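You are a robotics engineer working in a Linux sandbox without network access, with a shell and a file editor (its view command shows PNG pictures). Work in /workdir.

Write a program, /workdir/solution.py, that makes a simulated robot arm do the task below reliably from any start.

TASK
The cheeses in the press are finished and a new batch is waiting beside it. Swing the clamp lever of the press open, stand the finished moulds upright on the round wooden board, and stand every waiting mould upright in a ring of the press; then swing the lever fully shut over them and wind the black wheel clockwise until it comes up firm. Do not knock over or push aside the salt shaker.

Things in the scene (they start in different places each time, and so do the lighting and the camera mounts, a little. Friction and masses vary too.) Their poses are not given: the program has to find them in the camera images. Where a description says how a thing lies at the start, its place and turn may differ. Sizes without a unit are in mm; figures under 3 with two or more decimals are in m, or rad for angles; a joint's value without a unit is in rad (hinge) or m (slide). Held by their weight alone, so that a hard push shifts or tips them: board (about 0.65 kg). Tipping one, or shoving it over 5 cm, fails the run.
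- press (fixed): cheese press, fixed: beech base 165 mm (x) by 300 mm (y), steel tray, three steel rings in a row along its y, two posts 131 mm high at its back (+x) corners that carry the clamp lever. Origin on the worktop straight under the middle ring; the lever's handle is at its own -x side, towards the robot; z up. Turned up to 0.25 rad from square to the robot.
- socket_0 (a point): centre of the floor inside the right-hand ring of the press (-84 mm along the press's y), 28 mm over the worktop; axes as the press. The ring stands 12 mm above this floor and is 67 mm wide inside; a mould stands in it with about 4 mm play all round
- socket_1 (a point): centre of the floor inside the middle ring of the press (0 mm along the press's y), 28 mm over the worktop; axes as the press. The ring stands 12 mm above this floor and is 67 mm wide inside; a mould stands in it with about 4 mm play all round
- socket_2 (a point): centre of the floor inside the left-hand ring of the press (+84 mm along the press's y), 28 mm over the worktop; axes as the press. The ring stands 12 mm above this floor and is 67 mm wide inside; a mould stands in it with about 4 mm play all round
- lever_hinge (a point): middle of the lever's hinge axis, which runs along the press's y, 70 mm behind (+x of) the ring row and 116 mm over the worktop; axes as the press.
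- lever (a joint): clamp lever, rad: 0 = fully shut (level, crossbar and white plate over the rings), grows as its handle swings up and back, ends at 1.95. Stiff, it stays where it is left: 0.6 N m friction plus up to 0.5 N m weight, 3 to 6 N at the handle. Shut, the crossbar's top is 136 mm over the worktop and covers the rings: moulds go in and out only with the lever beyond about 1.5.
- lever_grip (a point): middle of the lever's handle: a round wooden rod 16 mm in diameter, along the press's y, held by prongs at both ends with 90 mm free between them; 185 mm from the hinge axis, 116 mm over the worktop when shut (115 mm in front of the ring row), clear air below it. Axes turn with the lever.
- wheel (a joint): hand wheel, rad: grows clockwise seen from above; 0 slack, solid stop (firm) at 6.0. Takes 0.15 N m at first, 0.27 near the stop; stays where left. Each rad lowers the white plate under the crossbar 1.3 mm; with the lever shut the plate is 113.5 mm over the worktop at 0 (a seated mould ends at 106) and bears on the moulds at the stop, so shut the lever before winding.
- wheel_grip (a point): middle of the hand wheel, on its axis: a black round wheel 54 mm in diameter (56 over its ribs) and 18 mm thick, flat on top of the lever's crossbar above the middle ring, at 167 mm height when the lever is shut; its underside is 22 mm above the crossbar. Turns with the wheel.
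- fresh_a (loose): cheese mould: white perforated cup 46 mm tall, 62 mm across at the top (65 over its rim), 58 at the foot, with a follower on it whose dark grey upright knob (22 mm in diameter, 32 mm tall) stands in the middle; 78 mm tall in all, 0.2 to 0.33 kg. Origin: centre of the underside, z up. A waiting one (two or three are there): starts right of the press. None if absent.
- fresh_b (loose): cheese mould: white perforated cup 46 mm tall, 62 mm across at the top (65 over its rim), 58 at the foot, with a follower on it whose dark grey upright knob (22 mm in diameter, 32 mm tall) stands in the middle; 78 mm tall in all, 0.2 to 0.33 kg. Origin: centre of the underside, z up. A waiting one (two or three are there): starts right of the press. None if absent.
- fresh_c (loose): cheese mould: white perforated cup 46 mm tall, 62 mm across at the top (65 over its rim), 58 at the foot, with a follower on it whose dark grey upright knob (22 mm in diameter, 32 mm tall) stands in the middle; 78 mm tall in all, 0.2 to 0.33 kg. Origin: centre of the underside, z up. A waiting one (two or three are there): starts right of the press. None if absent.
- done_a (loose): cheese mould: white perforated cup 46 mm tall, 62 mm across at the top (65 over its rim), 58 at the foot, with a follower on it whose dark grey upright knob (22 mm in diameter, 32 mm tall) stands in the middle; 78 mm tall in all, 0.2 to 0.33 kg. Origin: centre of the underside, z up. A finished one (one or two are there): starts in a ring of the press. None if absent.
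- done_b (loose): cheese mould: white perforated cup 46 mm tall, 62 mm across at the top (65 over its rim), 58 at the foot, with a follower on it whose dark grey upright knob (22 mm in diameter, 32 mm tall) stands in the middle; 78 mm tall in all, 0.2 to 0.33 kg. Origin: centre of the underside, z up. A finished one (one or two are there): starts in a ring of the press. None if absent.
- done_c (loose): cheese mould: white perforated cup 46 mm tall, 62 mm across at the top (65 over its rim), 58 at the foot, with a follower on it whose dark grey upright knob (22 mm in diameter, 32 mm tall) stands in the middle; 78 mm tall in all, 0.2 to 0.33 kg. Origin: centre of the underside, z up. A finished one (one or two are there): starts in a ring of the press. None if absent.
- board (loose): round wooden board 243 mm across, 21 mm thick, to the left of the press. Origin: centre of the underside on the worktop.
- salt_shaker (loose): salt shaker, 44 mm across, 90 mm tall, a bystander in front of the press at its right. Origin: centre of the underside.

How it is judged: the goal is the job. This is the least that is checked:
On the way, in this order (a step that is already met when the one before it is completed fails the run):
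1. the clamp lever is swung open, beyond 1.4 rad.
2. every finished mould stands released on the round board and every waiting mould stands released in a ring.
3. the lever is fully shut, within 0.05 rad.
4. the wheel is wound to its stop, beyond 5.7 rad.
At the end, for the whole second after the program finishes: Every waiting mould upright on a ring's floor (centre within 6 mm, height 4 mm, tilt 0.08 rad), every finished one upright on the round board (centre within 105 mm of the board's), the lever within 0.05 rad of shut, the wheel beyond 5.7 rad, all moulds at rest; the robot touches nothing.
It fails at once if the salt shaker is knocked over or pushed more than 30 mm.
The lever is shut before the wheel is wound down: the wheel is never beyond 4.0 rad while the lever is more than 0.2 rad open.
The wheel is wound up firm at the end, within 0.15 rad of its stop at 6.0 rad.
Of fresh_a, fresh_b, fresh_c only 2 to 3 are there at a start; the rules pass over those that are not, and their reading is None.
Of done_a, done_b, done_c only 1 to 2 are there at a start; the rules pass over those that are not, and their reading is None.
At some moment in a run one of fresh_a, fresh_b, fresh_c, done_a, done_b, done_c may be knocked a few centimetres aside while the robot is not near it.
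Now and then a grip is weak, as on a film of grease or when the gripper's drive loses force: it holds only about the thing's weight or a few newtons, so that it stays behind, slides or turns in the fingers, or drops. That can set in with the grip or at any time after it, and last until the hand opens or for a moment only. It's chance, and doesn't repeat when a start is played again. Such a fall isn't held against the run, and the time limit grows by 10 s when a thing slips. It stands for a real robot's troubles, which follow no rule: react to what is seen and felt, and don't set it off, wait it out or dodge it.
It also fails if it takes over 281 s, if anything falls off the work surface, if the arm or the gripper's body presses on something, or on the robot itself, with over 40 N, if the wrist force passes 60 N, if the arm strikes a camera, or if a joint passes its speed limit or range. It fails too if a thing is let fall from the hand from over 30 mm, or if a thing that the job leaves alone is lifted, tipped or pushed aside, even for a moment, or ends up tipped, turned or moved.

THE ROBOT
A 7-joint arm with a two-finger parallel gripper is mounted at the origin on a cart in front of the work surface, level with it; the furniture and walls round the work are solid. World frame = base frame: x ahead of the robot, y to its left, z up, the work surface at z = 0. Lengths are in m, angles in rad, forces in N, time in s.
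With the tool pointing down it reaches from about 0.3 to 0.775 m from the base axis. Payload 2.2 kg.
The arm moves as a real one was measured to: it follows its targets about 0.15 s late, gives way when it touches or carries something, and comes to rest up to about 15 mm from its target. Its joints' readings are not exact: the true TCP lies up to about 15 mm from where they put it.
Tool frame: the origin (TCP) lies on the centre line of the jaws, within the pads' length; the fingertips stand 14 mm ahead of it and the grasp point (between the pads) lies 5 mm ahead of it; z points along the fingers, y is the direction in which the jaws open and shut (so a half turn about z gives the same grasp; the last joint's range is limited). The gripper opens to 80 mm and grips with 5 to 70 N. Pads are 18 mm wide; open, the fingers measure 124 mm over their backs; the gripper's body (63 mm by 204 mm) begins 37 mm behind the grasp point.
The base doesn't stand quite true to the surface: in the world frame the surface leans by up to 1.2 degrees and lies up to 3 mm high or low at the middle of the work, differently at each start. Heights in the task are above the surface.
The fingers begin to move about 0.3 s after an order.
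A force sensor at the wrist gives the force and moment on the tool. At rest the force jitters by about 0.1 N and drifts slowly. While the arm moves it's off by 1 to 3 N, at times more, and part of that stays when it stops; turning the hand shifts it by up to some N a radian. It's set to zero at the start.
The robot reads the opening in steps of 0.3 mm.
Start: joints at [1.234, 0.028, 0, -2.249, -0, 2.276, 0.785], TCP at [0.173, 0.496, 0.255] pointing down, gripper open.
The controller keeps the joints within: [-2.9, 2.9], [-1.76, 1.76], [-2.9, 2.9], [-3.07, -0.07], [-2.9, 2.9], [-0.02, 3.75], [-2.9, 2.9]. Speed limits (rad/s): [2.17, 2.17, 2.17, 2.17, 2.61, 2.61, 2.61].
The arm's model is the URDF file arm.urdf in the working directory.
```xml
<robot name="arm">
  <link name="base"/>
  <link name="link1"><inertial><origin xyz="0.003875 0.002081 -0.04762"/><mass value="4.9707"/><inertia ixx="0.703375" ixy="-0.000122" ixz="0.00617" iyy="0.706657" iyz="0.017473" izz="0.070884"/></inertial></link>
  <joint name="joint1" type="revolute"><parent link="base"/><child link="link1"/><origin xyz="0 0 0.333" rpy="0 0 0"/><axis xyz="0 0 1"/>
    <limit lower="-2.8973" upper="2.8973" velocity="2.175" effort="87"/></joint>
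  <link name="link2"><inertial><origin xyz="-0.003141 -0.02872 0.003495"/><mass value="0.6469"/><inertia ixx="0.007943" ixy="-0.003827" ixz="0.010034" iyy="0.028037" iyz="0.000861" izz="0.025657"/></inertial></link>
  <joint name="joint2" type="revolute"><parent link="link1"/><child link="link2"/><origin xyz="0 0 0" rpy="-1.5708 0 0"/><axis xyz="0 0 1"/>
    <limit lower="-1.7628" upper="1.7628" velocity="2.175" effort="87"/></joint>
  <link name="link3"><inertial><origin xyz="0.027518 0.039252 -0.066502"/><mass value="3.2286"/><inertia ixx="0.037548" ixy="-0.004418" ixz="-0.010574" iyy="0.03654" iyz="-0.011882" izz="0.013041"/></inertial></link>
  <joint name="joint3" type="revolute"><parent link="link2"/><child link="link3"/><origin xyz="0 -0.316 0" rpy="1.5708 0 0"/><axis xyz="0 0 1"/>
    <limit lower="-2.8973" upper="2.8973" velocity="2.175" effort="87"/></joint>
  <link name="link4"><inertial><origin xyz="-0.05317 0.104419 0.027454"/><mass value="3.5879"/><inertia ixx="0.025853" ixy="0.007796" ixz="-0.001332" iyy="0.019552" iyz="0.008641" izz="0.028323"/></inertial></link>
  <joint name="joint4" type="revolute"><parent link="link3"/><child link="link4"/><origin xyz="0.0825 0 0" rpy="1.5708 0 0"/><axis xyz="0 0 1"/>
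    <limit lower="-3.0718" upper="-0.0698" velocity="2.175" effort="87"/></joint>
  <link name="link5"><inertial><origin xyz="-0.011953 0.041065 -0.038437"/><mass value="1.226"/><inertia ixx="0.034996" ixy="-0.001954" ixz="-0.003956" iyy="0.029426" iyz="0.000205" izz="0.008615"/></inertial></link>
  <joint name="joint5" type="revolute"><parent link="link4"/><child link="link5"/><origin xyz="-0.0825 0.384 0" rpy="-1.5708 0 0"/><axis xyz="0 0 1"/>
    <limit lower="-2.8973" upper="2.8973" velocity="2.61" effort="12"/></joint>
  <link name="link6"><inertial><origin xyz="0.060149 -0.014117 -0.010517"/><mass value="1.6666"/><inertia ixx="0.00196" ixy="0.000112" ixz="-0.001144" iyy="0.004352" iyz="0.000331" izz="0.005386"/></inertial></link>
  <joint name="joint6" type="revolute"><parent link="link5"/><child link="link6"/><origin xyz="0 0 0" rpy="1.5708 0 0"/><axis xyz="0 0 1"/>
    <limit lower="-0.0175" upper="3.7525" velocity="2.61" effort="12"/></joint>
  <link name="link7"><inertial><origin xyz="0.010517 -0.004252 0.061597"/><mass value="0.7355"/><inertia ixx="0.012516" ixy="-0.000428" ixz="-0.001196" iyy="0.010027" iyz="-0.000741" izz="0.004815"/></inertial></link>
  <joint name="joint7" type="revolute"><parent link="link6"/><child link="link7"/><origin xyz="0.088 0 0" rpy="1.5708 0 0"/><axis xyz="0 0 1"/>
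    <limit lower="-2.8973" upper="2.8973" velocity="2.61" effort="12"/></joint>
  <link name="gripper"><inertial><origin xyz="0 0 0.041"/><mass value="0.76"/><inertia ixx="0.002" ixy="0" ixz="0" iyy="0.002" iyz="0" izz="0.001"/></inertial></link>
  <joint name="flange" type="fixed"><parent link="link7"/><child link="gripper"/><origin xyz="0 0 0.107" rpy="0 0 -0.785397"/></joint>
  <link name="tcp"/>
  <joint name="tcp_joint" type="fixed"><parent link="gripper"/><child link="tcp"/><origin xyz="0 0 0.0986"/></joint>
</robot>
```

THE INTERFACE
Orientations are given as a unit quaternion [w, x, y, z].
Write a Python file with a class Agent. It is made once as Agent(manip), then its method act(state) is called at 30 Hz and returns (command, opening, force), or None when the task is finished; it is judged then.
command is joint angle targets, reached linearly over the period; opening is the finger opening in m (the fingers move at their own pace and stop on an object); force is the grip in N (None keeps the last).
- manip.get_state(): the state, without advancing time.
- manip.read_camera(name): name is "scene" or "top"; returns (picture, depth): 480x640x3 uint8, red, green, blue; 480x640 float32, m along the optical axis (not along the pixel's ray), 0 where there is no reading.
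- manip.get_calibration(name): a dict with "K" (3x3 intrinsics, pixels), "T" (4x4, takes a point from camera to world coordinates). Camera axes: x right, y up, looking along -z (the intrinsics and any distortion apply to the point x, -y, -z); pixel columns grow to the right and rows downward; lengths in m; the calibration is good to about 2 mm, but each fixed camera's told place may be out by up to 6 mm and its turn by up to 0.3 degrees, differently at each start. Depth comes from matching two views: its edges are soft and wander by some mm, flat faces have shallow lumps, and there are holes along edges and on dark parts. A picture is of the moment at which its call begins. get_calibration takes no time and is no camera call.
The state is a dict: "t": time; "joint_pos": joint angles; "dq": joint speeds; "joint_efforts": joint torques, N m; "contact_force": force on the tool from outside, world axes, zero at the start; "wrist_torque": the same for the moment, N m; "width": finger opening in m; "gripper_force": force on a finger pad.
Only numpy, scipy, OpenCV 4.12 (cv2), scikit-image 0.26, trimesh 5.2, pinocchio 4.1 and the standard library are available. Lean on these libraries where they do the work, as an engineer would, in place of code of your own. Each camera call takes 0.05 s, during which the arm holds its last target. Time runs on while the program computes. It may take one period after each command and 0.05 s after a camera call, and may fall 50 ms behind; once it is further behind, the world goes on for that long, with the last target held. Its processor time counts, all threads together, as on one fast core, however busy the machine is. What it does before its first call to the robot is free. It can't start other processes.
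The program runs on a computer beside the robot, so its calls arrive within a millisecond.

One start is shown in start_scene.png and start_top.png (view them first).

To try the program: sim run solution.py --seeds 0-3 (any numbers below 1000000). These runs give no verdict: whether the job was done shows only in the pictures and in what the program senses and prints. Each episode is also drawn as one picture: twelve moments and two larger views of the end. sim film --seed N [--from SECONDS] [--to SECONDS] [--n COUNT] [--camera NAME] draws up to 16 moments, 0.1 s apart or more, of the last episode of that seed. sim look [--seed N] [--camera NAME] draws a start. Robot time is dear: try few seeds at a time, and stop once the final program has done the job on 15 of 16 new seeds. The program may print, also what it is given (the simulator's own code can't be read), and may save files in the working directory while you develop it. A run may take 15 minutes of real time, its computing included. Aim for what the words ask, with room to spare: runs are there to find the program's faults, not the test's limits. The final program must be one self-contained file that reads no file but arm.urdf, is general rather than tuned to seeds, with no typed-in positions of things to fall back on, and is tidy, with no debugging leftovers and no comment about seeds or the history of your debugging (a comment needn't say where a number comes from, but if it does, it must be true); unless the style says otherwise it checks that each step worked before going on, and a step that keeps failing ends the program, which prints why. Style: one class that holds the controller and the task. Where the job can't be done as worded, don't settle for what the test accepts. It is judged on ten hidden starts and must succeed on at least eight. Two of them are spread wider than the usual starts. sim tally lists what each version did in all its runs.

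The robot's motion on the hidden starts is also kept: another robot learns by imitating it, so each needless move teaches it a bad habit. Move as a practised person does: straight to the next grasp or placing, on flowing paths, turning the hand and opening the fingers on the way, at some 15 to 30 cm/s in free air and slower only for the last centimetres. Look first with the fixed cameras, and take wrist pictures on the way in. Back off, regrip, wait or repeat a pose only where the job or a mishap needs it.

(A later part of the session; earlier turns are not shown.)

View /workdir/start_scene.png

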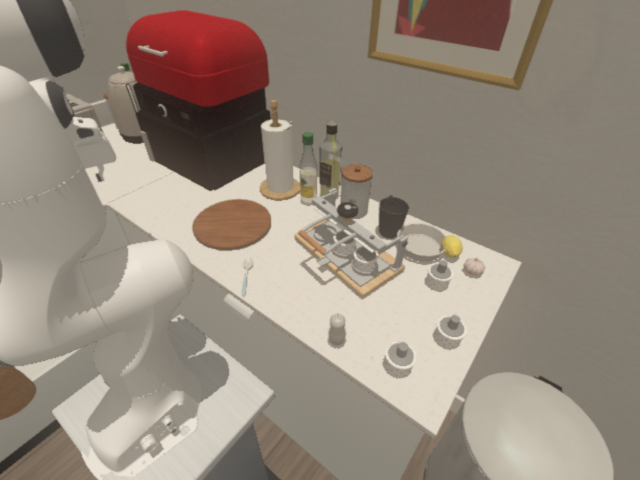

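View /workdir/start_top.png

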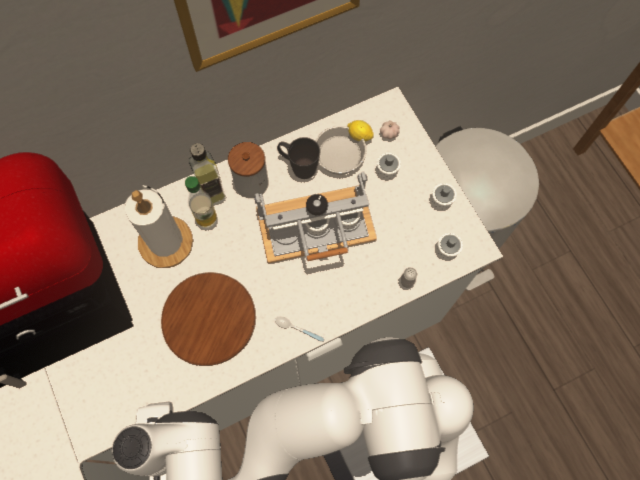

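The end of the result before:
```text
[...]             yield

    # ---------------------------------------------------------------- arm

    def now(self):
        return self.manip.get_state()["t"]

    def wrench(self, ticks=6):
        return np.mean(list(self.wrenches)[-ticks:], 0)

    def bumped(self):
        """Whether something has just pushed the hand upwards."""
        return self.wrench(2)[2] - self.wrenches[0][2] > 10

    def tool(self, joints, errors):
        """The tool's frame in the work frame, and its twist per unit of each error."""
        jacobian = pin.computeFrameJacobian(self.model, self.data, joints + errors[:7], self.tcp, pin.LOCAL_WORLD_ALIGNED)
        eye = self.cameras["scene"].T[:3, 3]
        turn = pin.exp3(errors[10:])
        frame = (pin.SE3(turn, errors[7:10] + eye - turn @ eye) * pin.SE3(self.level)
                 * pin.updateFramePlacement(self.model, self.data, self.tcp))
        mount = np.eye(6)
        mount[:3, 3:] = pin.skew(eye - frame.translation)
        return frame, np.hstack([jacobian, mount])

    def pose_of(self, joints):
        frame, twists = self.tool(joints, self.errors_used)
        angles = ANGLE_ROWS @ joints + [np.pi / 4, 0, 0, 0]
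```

```bash
cd /workdir && ls && cat -n solution.py | sed -n 1,520p
```

```bash
cd /workdir && cat -n solution.py | sed -n 521,780p
```

```bash
cd /workdir && cat -n solution.py | sed -n '781,$p'; cat dbg_tail.py drop_tail.py ed.py
```

```text
arm.urdf
ba.py
data
dbg_tail.py
dev.py
drop_tail.py
droptest.py
dry.py
ed.py
fr.py
grab.log
grab.py
ident.py
ident2.py
lg.py
old
pics
probe.py
rp.py
solution.py
start_scene.png
start_top.png
surr.py
t1.py
t2.py
t3.py
t4.py
t5.py
t6.py
t7.py
t8.py
v2.py
v3.py
v4.py
v5.py
v6.py
v7.py
viz.py
     1	"""Change the cheeses in a press: open the lever, swap the moulds, shut it, wind the wheel.
     2	
     3	Positions are in the work frame: the scene camera's world, levelled so that the worktop is z = 0.
     4	A hand pose is (x, y, z, yaw, lean). The arm stays in one vertical plane (joints 3 and 5 at zero)
     5	and lean tips the fingers away from the base in that plane. The errors of the joint readings and
     6	of the camera's mount are estimated on the way, from where the scene camera sees the hand.
     7	"""
     8	from collections import deque
     9	from itertools import product
    10	from types import SimpleNamespace
    11	
    12	import cv2
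    13	import numpy as np
    14	import pinocchio as pin
    15	from scipy import ndimage
    16	from scipy.optimize import least_squares, minimize
    17	from scipy.spatial import KDTree
    18	from scipy.spatial.transform import Rotation
    19	
    20	# Motion
    21	PERIOD = 1 / 30
    22	LAG = 0.1
    23	SPEED, CREEP, ACCELERATION = 0.28, 0.035, 0.8
    24	EASING = np.linspace(0, 0.15, 6)                     # targets are averaged over these delays
    25	POSE_SCALE = np.array([1, 1, 1, 0.18, 0.25])        # path length per unit of each pose coordinate
    26	ANGLE_ROWS = np.array([[1, 0, 0, 0, 0, 0, -1], [0, -1, 0, 1, 0, 1, 0],      # yaw, lean
    27	                       [0, 0, 1, 0, 0, 0, 0], [0, 0, 0, 0, 1, 0, 0]], float)
    28	MARGIN = 0.016                                      # clearance wanted along a path
    29	TRIES = 4
    30	UP = np.array([0.0, 0.0, 1.0])
    31	CELL = 0.005                                        # of height maps
    32	
    33	# How the arm follows its joint targets, fitted to its recorded motion
    34	JOINT_STIFFNESS, FLANGE_STIFFNESS = np.array([40, 30, 50, 25, 35, 25, 10]), np.repeat([700, 14.5], 3)
    35	JOINT_DAMPING, FLANGE_DAMPING = np.array([4, 6, 5, 5, 3, 2, 1]), np.repeat([37, 2], 3)
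    36	JOINT_FRICTION = np.array([1.05, 0.95, 0.55, 0.85, 0.8, 0.95, 0.43])
    37	ROTOR_INERTIA, EXTRA_MASS, MOULD_MASS = 0.1, 0.25, 0.26
    38	USUAL_JOINT_ERRORS = np.array([0.002, 0.005, 0.002, -0.009, 0.012, -0.013, 0.005])
    39	
    40	# Hand, in the tool frame
    41	GRASP_POINT = 0.005
    42	SENSOR_TO_TCP = 0.1
    43	KNOB_OPENING, WIDE_OPEN = 0.05, 0.08
    44	PATCH = np.array([-0.0325, 0.0587, -0.1203])       # dark patch on the wrist housing
    45	FLANK_X = -0.018                                    # flat side of the gripper's body
    46	
    47	# Press, in its own frame
    48	SOCKETS = np.array([[0, y, 0.028] for y in (-0.084, 0, 0.084)])
    49	RING_HEIGHT = 0.012
    50	HINGE = np.array([0.070, 0, 0.116])
    51	HANDLE = np.array([-0.115, 0, 0.116])
    52	WHEEL = np.array([0, 0, 0.167])
    53	LEVER_OPEN = (1.68, 1.64, 1.60)
    54	WHEEL_TRAVEL = 6.0
    55	
    56	# Moulds and board
    57	RIM_HEIGHT, RIM_RADIUS, MOULD_HEIGHT = 0.046, 0.0325, 0.078
    58	KNOB_GRIP = 0.068                                   # TCP over the underside of a gripped mould
    59	KNOB_SIZE, CUP_SIZE, MOULD_MIDDLE = 0.022, 0.062, 0.027
    60	BOARD_RADIUS, BOARD_HEIGHT = 0.1215, 0.021
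    61	
    62	
    63	class Agent:
    64	    def __init__(self, manip):
    65	        self.model = pin.buildModelFromUrdf("arm.urdf")
    66	        self.model.gravity = pin.Motion.Zero()      # the arm carries its own weight
    67	        self.data = self.model.createData()
    68	        self.flange = self.model.getFrameId("gripper")
    69	        self.tcp = self.model.getFrameId("tcp")
    70	        self.manip = manip
    71	        self.state = None
    72	        self.cameras = {}
    73	        self.level = np.eye(4)              # base frame to work frame
    74	        # Kalman filter over 7 joint offsets and the shift and turn of the scene camera.
    75	        self.errors = np.r_[USUAL_JOINT_ERRORS, np.zeros(6)]
    76	        self.errors_cov = np.diag(np.repeat([0.006, 0.004, 0.003], [7, 3, 3]) ** 2)
    77	        self.errors_used = self.errors.copy()   # follows self.errors smoothly
    78	        self.target = None
    79	        self.targets = deque(maxlen=6)      # recent (time, *target)
    80	        self.trim = np.zeros(5)             # integral action against sag and joint friction
    81	        self.touching = False
    82	        self.wrenches = deque(maxlen=8)
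    83	        self.joints = self.command = None
    84	        self.speeds, self.accelerations = np.zeros(7), np.zeros(7)
    85	        self.opening, self.grip_force = WIDE_OPEN, 20.0
    86	        self.press = self.board = self.clutter = self.bare_spots = None
    87	        self.lever = self.wheel = 0.0
    88	        self.moulds = []                    # each has a place, and an axis unless it is known to stand upright
    89	        self.held, self.held_axis = None, UP
    90	        self.task = self.run()
    91	
    92	    def act(self, state):
    93	        self.state = state
    94	        self.wrenches.append(np.r_[state["contact_force"], state["wrist_torque"]])
    95	        try:
    96	            next(self.task)
    97	        except StopIteration:
    98	            return None
    99	        except RuntimeError as reason:
   100	            print(f"Stopped at {state['t']:.1f} s: {reason}")
   101	            return None
   102	        return self.servo(), self.opening, self.grip_force
   103	
   104	    # ---------------------------------------------------------------- the task
   105	
   106	    def run(self):
   107	        self.survey()
   108	        self.joints = self.command = np.array(self.state["joint_pos"])
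   109	        self.target = self.hand_pose()
   110	        self.targets.append(np.r_[self.now() - PERIOD, self.target])
   111	        yield from self.open_lever()
   112	        yield from self.load_and_shut()
   113	        yield from self.wind_wheel()
   114	        yield from self.follow([self.exit_pose()])
   115	        yield from self.arrange_moulds()
   116	        if self.target[2] < WHEEL[2]:
   117	            yield from self.follow([self.exit_pose()])
   118	        yield from self.wait(0.2)
   119	        print("Done: moulds changed, lever shut, wheel firm.")
   120	
   121	    # ---------------------------------------------------------------- lever
   122	
   123	    def open_lever(self):
   124	        """Open the lever wide, but short of anything that stands behind its wheel."""
   125	        surroundings, rim = KDTree(self.clutter), WHEEL + self.circle(0.028, 24) + 0.009 * UP
   126	        angle = next((a for a in LEVER_OPEN if surroundings.query(self.on_lever(rim, a))[0].min() > 0.006), LEVER_OPEN[-1])
   127	        for _ in range(TRIES):
   128	            yield from self.swing_lever(angle)
   129	            if self.lever > max(angle - 0.1, 1.52):
   130	                return
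   131	            print(f"The lever opened only to {self.lever:.2f} rad.")
   132	        raise RuntimeError("the lever would not open")
   133	
   134	    def load_and_shut(self):
   135	        for _ in range(TRIES):
   136	            yield from self.arrange_moulds()
   137	            yield from self.swing_lever(-0.08, unless=self.astray)
   138	            if self.lever < 0.035:
   139	                return
   140	            print(f"The lever is still {self.lever:.2f} rad open.")
   141	        raise RuntimeError("the lever would not shut")
   142	
   143	    def handle_pose(self, angle):
   144	        """Jaws across the handle, the hand leaning back so that its body clears the wheel."""
   145	        x, y, z = self.on_lever(HANDLE, angle)
   146	        pose = np.array([x, y, z, self.press[2] + np.pi / 2, np.interp(angle, [0.1, 1.6], [0.44, 0.0])])
   147	        return self.backed_off(pose, GRASP_POINT - 0.003)
   148	
   149	    def swing_lever(self, angle, unless=None):
   150	        """Take the handle, swing it to an angle or to its stop, let go and see where it is."""
   151	        grasp = self.handle_pose(self.lever)
   152	        path = yield from self.plan([grasp], KNOB_OPENING)
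   153	        if (yield from self.follow(path, creep=0.008, looks=(0.2, 0.08), opening=KNOB_OPENING, unless=unless, then=0.0)):
   154	            return
   155	        if (yield from self.grip(0.016, 16.0)):
   156	            unloaded = self.wrench()
   157	
   158	            def blocked():
   159	                load = self.wrench(2) - unloaded
   160	                at_stop = angle < 0 and load[2] > 9 and self.hand_pose()[2] < HANDLE[2] + 0.015
   161	                return at_stop or np.linalg.norm(load[:3]) > 28 or self.state["width"] < 0.008
   162	
   163	            arc = [self.handle_pose(a) for a in np.linspace(self.lever, angle, 16)[1:]]
   164	            self.touching = True
   165	            if (yield from self.follow(arc, speed=0.18, creep=0.022 if angle < 0 else 0, until=blocked)):
   166	                yield from self.relax()
   167	            yield from self.wait(0.15)
   168	        view = yield from self.release(KNOB_OPENING)
   169	        self.lever = self.lever_angle(view)
   170	
   171	    # ---------------------------------------------------------------- moulds
   172	
   173	    def arrange_moulds(self):
   174	        """Move moulds until both cameras show each of them where it belongs."""
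   175	        checked = False
   176	        while True:
   177	            yield from self.recover_missing()
   178	            astray = self.astray()
   179	            if not astray and checked:
   180	                return
   181	            checked = not astray
   182	            if checked:
   183	                self.track_moulds(self.picture("top"), precise=False)
   184	                continue
   185	            mould = min(astray, key=lambda m: (m.fresh, -self.in_press(m.place)[1]))
   186	            mould.tries += 1
   187	            if mould.tries > 2 * TRIES:
   188	                raise RuntimeError("a mould could not be brought to its place")
   189	            if mould.axis is not None:
   190	                yield from self.stand_up(mould)
   191	            else:
   192	                turns = (0, 0.4, -0.4, 0.8, 1.2, 1.6, -0.8, -1.2)
   193	                grasps = [np.r_[mould.place + KNOB_GRIP * UP, self.press[2] + turn, 0] for turn in turns]
   194	                if (yield from self.pick(mould, grasps)):
   195	                    yield from self.put_down(mould)
   196	            self.held, self.held_axis = None, UP
   197	
   198	    def astray(self):
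   199	        return [mould for mould in self.moulds if mould.missing or mould.axis is not None or not self.is_home(mould)]
   200	
   201	    def is_home(self, mould):
   202	        if mould.fresh:
   203	            return np.linalg.norm(self.on_press(SOCKETS) - mould.place, axis=1).min() < 0.009
   204	        return self.distance(mould.place, self.board) < BOARD_RADIUS - RIM_RADIUS
   205	
   206	    def home_for(self, mould):
   207	        """Where a mould should go: the farthest free ring, or a free spot near the board's middle."""
   208	        others = [other for other in self.moulds if other is not mould]
   209	        if mould.fresh:
   210	            spots = self.on_press(SOCKETS[[2, 1, 0] if sum(m.fresh for m in others) == 2 else [2, 0, 1]])
   211	            room = 0.06
   212	        else:
   213	            shifts = [[0, 0.04, 0], [0, -0.04, 0]] if any(not m.fresh for m in others) else [[0, 0, 0]]
   214	            spots = self.board + np.vstack([shifts, self.circle(0.06, 12), self.circle(0.08, 12)])
   215	            room = 0.073
   216	        gaps = [min([room] + [self.distance(spot, other.place) for other in others]) for spot in spots]
   217	        return spots[np.argmax(gaps)]
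   218	
   219	    def pick(self, mould, grasps, size=KNOB_SIZE, opening=KNOB_OPENING):
   220	        """Grip a mould in one of the poses. False if it has moved or the grip is empty."""
   221	        planned = mould.place.copy()
   222	        path = yield from self.plan(grasps, opening, mould)
   223	
   224	        def gone():
   225	            return mould.missing or np.linalg.norm(mould.place - planned) > 0.012
   226	
   227	        stopped = yield from self.follow(path, creep=0.006, looks=(0.12,), opening=opening, until=self.bumped,
   228	                                         unless=gone, shift=lambda: mould.place - planned, then=0.0)
   229	        if gone() or (stopped and self.hand_pose()[2] > path[-1][2] + 0.005):
   230	            print("A mould is not where it was.")
   231	            mould.missing, self.opening = True, opening
   232	            return False
   233	        if not (yield from self.grip(size, 45.0)):
   234	            print("The fingers missed a mould.")
   235	            yield from self.release(WIDE_OPEN)
   236	            mould.missing = True
   237	            return False
   238	        self.held = mould
   239	        return True
   240	
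   241	    def put_down(self, mould):
   242	        """Carry the gripped mould home, set it down by feel and let go."""
   243	        pose = self.hand_pose()
   244	        offset = self.placed((0, 0, -pose[3]), pose[:3] - mould.place) * [1, 0, 1]  # the jaws centre it sideways
   245	        home = self.home_for(mould)
   246	        yaws = self.press[2] + np.array([0, 0.15, -0.15] if mould.fresh else [0.4, 0, 0.8, 1.2])
   247	        goals = [np.r_[home + self.placed((0, 0, yaw), offset), yaw, 0] for yaw in yaws]
   248	        path = yield from self.plan(goals, self.state["width"], mould)
   249	        seated, looks = path.pop(), (0.12,)
   250	        for attempt in range(TRIES + 1):
   251	            load = yield from self.lower(path, seated, 0.02 if mould.fresh else 0.01, looks)
   252	            pose = self.hand_pose()
   253	            high, aside = pose[2] - seated[2], self.distance(pose, seated)
   254	            if load is None:
   255	                print("A mould has slipped from the fingers.")
   256	                mould.missing = high > 0.01 or aside > 0.015
   257	                break
   258	            if high > 0.028 or aside > 0.015:
   259	                if attempt > 1:
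   260	                    raise RuntimeError("the carried mould keeps running into something")
   261	                path = (yield from self.plan([seated], self.state["width"], mould))[:-1]
   262	                continue
   263	            if not mould.fresh or high < RING_HEIGHT / 2 or self.is_seated(home):
   264	                break
   265	            # The moment tells on which side the mould has come down on the ring.
   266	            print("A mould met the edge of its ring.")
   267	            contact = np.array([-load[4], load[3]]) - load[:2] * (SENSOR_TO_TCP + KNOB_GRIP)
< truncated lines 306-313 >
...uld.missing else home
   276	        self.held = None
   277	        yield from self.release(KNOB_OPENING)
   278	
   279	    def stand_up(self, mould):
   280	        """Stand a fallen or tilted mould on a bare spot, taking it by the knob or else by the cup.
   281	
   282	        The hand turns the knob towards the base and then leans, which raises the knob until the
   283	        mould settles on its foot by itself.
   284	        """
   285	        tilt, heading = np.arccos(mould.axis[2]), np.arctan2(mould.axis[1], mould.axis[0])
   286	        print(f"Standing up a mould that is tilted by {tilt:.1f} rad.")
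   287	        lean = -np.clip(tilt - 0.45, 0, 1.1)
   288	        bearing = np.arctan2(mould.place[1], mould.place[0])
   289	        turn = (heading - bearing) % (2 * np.pi) - np.pi if tilt > 0.2 else 0.0
   290	        half_turn = np.pi if turn < -1.3 else 0.0
   291	        yaw = bearing + turn + half_turn
   292	        holds, obstacles = [], self.obstacles(mould)
   293	        for length, size, opening in [(0.066, KNOB_SIZE, KNOB_OPENING), (0.033, CUP_SIZE, WIDE_OPEN)][:1 + (tilt > 1)]:
   294	            point = mould.place + length * mould.axis + 0.008 * np.sin(tilt) * UP
   295	            grasps = [np.r_[point, yaw + skew, 0] for skew in (0, 0.12, -0.12, 0.25, -0.25)]
   296	            room = max(self.clearance(grasp[None], opening, obstacles) for grasp in grasps)
   297	            holds.append((min(room, 0.001), length, (grasps, size, opening)))
   298	        _, length, hold = max(holds, key=lambda hold: hold[0])
   299	        if not (yield from self.pick(mould, *hold)):
   300	            return
   301	        self.held_axis = self.placed((0, 0, -yaw), mould.axis)
   302	        height = length * np.cos(tilt + lean) + RIM_RADIUS * np.sin(tilt + lean) + 0.004
   303	        spots = sorted(self.bare_spots, key=lambda spot: self.distance(spot, mould.place))
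   304	        goals = [np.array([x, y, z + height, np.arctan2(y, x) + half_turn, lean]) for x, y, z in spots
   305	                 if np.hypot(x, y) < 0.7 + 0.14 * lean]
   306	        path = yield from self.plan(goals, WIDE_OPEN, mould)
   307	        seated = path.pop()
   308	        load = yield from self.lower(path, seated, 0.02, speed=0.2)
   309	        if load is not None and self.hand_pose()[2] > seated[2] + 0.025:
   310	            raise RuntimeError("the carried mould ran into something")
   311	        mould.place, mould.missing, self.held = np.r_[self.target[:2], self.floor_under(self.target)], True, None
   312	        yield from self.release(WIDE_OPEN)
   313	        yield from self.follow([self.exit_pose(), np.r_[self.exit_pose()[:2], 0.2, seated[3] - half_turn / 2, 0]])
   314	
   315	    def lower(self, path, seated, slow, looks=(), speed=SPEED):
   316	        """Follow a path down to a pose, slowly for the last `slow` metres, until the held mould
   317	        bears on something. Returns the load on the hand then, or None if the mould is lost."""
   318	        unloaded, beyond = self.wrench(), 0.012
   319	
   320	        def stopped():
   321	            nonlocal unloaded
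   322	            pose = self.hand_pose()
   323	            self.touching = pose[2] < seated[2] + slow and self.distance(pose, seated) < 0.015
   324	            if not self.touching:
   325	                unloaded = self.wrench()
   326	            return self.state["width"] < 0.012 or self.wrench(2)[2] - unloaded[2] > (4 if self.touching else 9)
   327	
   328	        path = [*path, seated - [0, 0, beyond, 0, 0]]
   329	        ended = yield from self.follow(path, speed, creep=slow + beyond, looks=looks, until=stopped)
   330	        if not (ended or (yield from self.wait(0.3, until=stopped))) or self.state["width"] < 0.012:
   331	            self.touching = False
   332	            return None
   333	        yield from self.wait(0.07)
   334	        load = self.wrench(2) - unloaded
   335	        yield from self.relax(np.array([0, 0, 1, 0, 0]))
   336	        return load
   337	
   338	    def is_seated(self, socket):
   339	        place = self.fit_mould(self.picture("scene"), socket, 0.021)
   340	        return place is not None and np.linalg.norm(place - socket) < 0.007
   341	
   342	    def track_moulds(self, view, precise=True):
   343	        """Update the places of the moulds in sight; mark those that are seen to be gone."""
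   344	        for mould in self.moulds:
   345	            covered = self.lever < 1 and self.floor_under(mould.place) > BOARD_HEIGHT
   346	            at_hand = mould is self.held or np.linalg.norm(mould.place + KNOB_GRIP * UP - self.target[:3]) < 0.03
   347	            if covered or at_hand or mould.missing or mould.axis is not None:
   348	                continue
   349	            gaps = self.depth_gap(view, mould.place + self.circle(0.024, 16) + RIM_HEIGHT * UP)
   350	            if np.mean(gaps > -0.045) < 0.75:
   351	                continue
   352	            place = self.fit_mould(view, mould.place, 0.021)
   353	            if place is None:
   354	                mould.missing = np.mean(gaps > 0.025) > 0.25
   355	            elif self.distance(place, mould.place) > (0 if precise and not self.is_home(mould) else 0.014):
   356	                mould.place = place
   357	
   358	    def recover_missing(self):
   359	        """Find moulds that were dropped or knocked aside, moving the hand out of the way if need be."""
   360	        for mould in self.moulds:
   361	            for attempt in range(TRIES + 1):
   362	                if not mould.missing:
   363	                    break
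   364	                if attempt:
   365	                    aside = self.on_press(np.array([-0.12, 0.28 * (-1) ** attempt, 0])) if attempt > 1 else self.target
   366	                    goal = np.r_[aside[:2], max(self.target[2], 0.2), self.target[3] if attempt == 1 else 0, 0]
   367	                    yield from self.follow((yield from self.plan([goal], KNOB_OPENING, approach=0)))
   368	                yield from self.search(mould)
   369	            if mould.missing:
   370	                raise RuntimeError("a mould cannot be found")
   371	
   372	    def search(self, mould):
   373	        """Watch a missing mould until two sightings agree, which shows that it is at rest."""
   374	        knob = None
   375	        for _ in range(2 * TRIES):
   376	            sighting = self.sight(mould)
   377	            if sighting is None:
   378	                return
   379	            mould.place, mould.axis = sighting
   380	            before, knob = knob, mould.place + RIM_HEIGHT * (UP if mould.axis is None else mould.axis)
   381	            if before is not None and np.linalg.norm(knob - before) < 0.003:
   382	                mould.missing = False
   383	                return
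   384	            yield from self.wait(0.15 if mould.axis is None else 0.4)
   385	
   386	    def sight(self, mould):
   387	        """(place, axis) of a missing mould, or None. Fallen ones are sought only with the hand raised."""
   388	        known = [other.place for other in self.moulds if not other.missing]
   389	        views = []
   390	        for name in ("scene", "top"):
   391	            views.append(self.picture(name))
   392	            places = [place for place in self.find_moulds(views[-1])
   393	                      if all(self.distance(place, other) > 0.04 for other in known)]
   394	            if places:
   395	                place = min(places, key=lambda place: self.distance(place, mould.place))
   396	                may_be_perched = mould.fresh and self.floor_under(place) > BOARD_HEIGHT
   397	                return place, UP if may_be_perched else None
   398	        if self.target[2] < 0.19:
   399	            return None
   400	        return self.find_toppled(views[0], mould.place) or self.find_toppled(views[1], mould.place)
   401	
   402	    # ---------------------------------------------------------------- wheel
   403	
   404	    def wind_wheel(self):
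   405	        """Turn the wheel clockwise in strokes of about half a turn until it comes up firm."""
   406	        stroke = 3.3
   407	        start = np.r_[self.on_press(WHEEL) + [0, 0, GRASP_POINT], self.press[2] + np.pi / 2, 0]
   408	        at_wheel = False
   409	        for _ in range(2 + TRIES):
   410	            if at_wheel:
   411	                yield from self.follow([start], then=0.0)
   412	            else:
   413	                path = yield from self.plan([start], WIDE_OPEN, approach=0.045)
   414	                yield from self.follow(path, creep=0.006, looks=(0.07,), opening=WIDE_OPEN, then=0.0)
   415	            unloaded = self.wrench()
   416	            at_wheel = yield from self.grip(0.054, 40.0)
   417	            if not at_wheel:
   418	                print("The fingers missed the wheel.")
   419	                yield from self.release(WIDE_OPEN)
   420	                continue
   421	            yaw = self.hand_pose()[3]
   422	            brisk = np.clip(WHEEL_TRAVEL - 0.3 - self.wheel, 0, stroke)
   423	            self.touching = True
   424	            firm = yield from self.follow([self.target - [0, 0, 0, stroke, 0]], creep_speed=0.1,
   425	                                          creep=(stroke - brisk) * POSE_SCALE[3],
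   426	                                          until=lambda: self.wrench(2)[5] - unloaded[5] > 0.6, then=WIDE_OPEN)
   427	            if firm:
   428	                yield from self.wait(0.1)
   429	                yield from self.relax()
   430	            yield from self.release(WIDE_OPEN)
   431	            self.wheel += yaw - self.hand_pose()[3]
   432	            if firm:
   433	                if self.wheel < WHEEL_TRAVEL - 0.6:
   434	                    raise RuntimeError(f"the wheel jammed at {self.wheel:.1f} rad")
   435	                return
   436	        raise RuntimeError("the wheel did not come up firm")
   437	
   438	    # ---------------------------------------------------------------- gripper
   439	
   440	    def grip(self, size, force):
   441	        """Close the fingers; whether they stopped on something of the given size."""
   442	        self.opening, self.grip_force = 0.0, force
   443	        widths = deque(maxlen=4)
   444	
   445	        def closed():
   446	            widths.append(self.state["width"])
   447	            self.touching = widths[-1] < size + 0.008
   448	            return self.touching and len(widths) == 4 and np.ptp(widths) < 0.0005
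   449	
   450	        yield from self.wait(1.8, until=closed)
   451	        return abs(self.state["width"] - size) < 0.005
   452	
   453	    def release(self, opening):
   454	        """Open the fingers, and take a picture while they finish."""
   455	        clear = min(self.state["width"] + 0.012, opening - 0.003)
   456	        self.opening = opening
   457	        if not (yield from self.wait(2.0, until=lambda: self.state["width"] > clear)):
   458	            raise RuntimeError("the fingers would not open")
   459	        self.touching = False
   460	        return (yield from self.look())
   461	
   462	    # ---------------------------------------------------------------- paths
   463	
   464	    @staticmethod
   465	    def backed_off(pose, length):
   466	        """A pose drawn back along the fingers, the hand righting itself on the way."""
   467	        outward = pose[:2] / np.linalg.norm(pose[:2])
   468	        return pose + length * np.r_[-np.sin(pose[4]) * outward, np.cos(pose[4]), 0, -9 * pose[4]]
   469	
   470	    def exit_pose(self):
   471	        return self.backed_off(self.target, 0.05)
   472	
   473	    def plan(self, goals, opening, mould=None, approach=0.055):
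   474	        """The shortest of a few routes to one of the goals that keeps clear of everything."""
   475	        obstacles = self.obstacles(mould)
   476	        start = self.target
   477	        if self.clearance(start[None], WIDE_OPEN, self.obstacles(None)) < 0.04 or self.held:
   478	            leave = self.exit_pose()
   479	        else:
   480	            leave = start
   481	        room = [min(self.clearance(goal[None], opening, obstacles), MARGIN) for goal in goals]
   482	        goals = [goal for goal, gap in zip(goals, room) if gap > max(room) - 0.001][:2]
   483	        routes = []
   484	        for goal, height, front in product(goals, (0, 0.16, 0.205, 0.25, 0.32), (None, -0.02, -0.07)):
   485	            first, last = leave.copy(), goal + [0, 0, approach, 0, 0] if self.held else self.backed_off(goal, approach)
   486	            first[2], last[2] = max(first[2], height), max(last[2], height)
   487	            vias = []
   488	            if front is not None:
   489	                # Pass in front of the lever, with the hand as it is at the end nearer to the press.
   490	                inner, outer = sorted([first, last], key=lambda p: abs(self.in_press(p)[1]) + p[2])
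   491	                y = self.in_press(outer)[1]
   492	                vias = [np.r_[self.on_press(np.array([front, np.clip(y, -0.22, 0.22), outer[2]])), inner[3:]]]
   493	            routes.append(np.array([start, first, *vias, last, goal]))
   494	        routes.sort(key=lambda r: np.linalg.norm(np.diff(r, axis=0) * POSE_SCALE, axis=1).sum())
   495	        best = (-np.inf, None)
   496	        for route in routes:
   497	            poses, along = self.rounded(route, 0.02)
   498	            inner = (along > 0.045) & (along < along[-1] - 0.045)
   499	            gap = self.clearance(poses[inner], opening, obstacles) if inner.any() else MARGIN
   500	            if gap > best[0] + 0.001:
   501	                best = (gap, route)
   502	            if gap >= MARGIN:
   503	                break
   504	        if best[0] < 0:
   505	            raise RuntimeError("there is no clear path for the hand")
   506	        yield
   507	        return list(best[1][1:])
   508	
   509	    def obstacles(self, ignored):
   510	        """Points on the surroundings, the press and the standing moulds."""
   511	        span = np.linspace(-0.14, 0.14, 15)
   512	        lever = np.vstack([self.grid([-0.022, 0.022], span, [0.112, 0.136]),
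   513	                           self.grid(np.arange(-0.115, -0.02, 0.02), [-0.052, 0.052], [0.11, 0.128]),
   514	                           self.grid([-0.115], span[5:10], [0.108, 0.124]),
   515	                           self.grid([0.04], [-0.135, 0.135], [0.11, 0.13]),
   516	                           self.circle(0.028, 10) + [0, 0, 0.176]])
   517	        fixed = np.vstack([self.grid([0.058, 0.082], [-0.146, -0.13, 0.13, 0.146], np.arange(0.031, 0.14, 0.02)),
   518	                           self.grid([-0.075, 0.08], span, [0.026]), self.grid([-0.05, 0, 0.05], [-0.14, 0.14], [0.026]),
   519	                           self.grid([-0.03, 0.03], span[1:-1], [0.04])])
   520	        shape = np.vstack([self.circle(RIM_RADIUS, 12) + [0, 0, RIM_HEIGHT], self.circle(0.011, 4) + [0, 0, MOULD_HEIGHT]])
```

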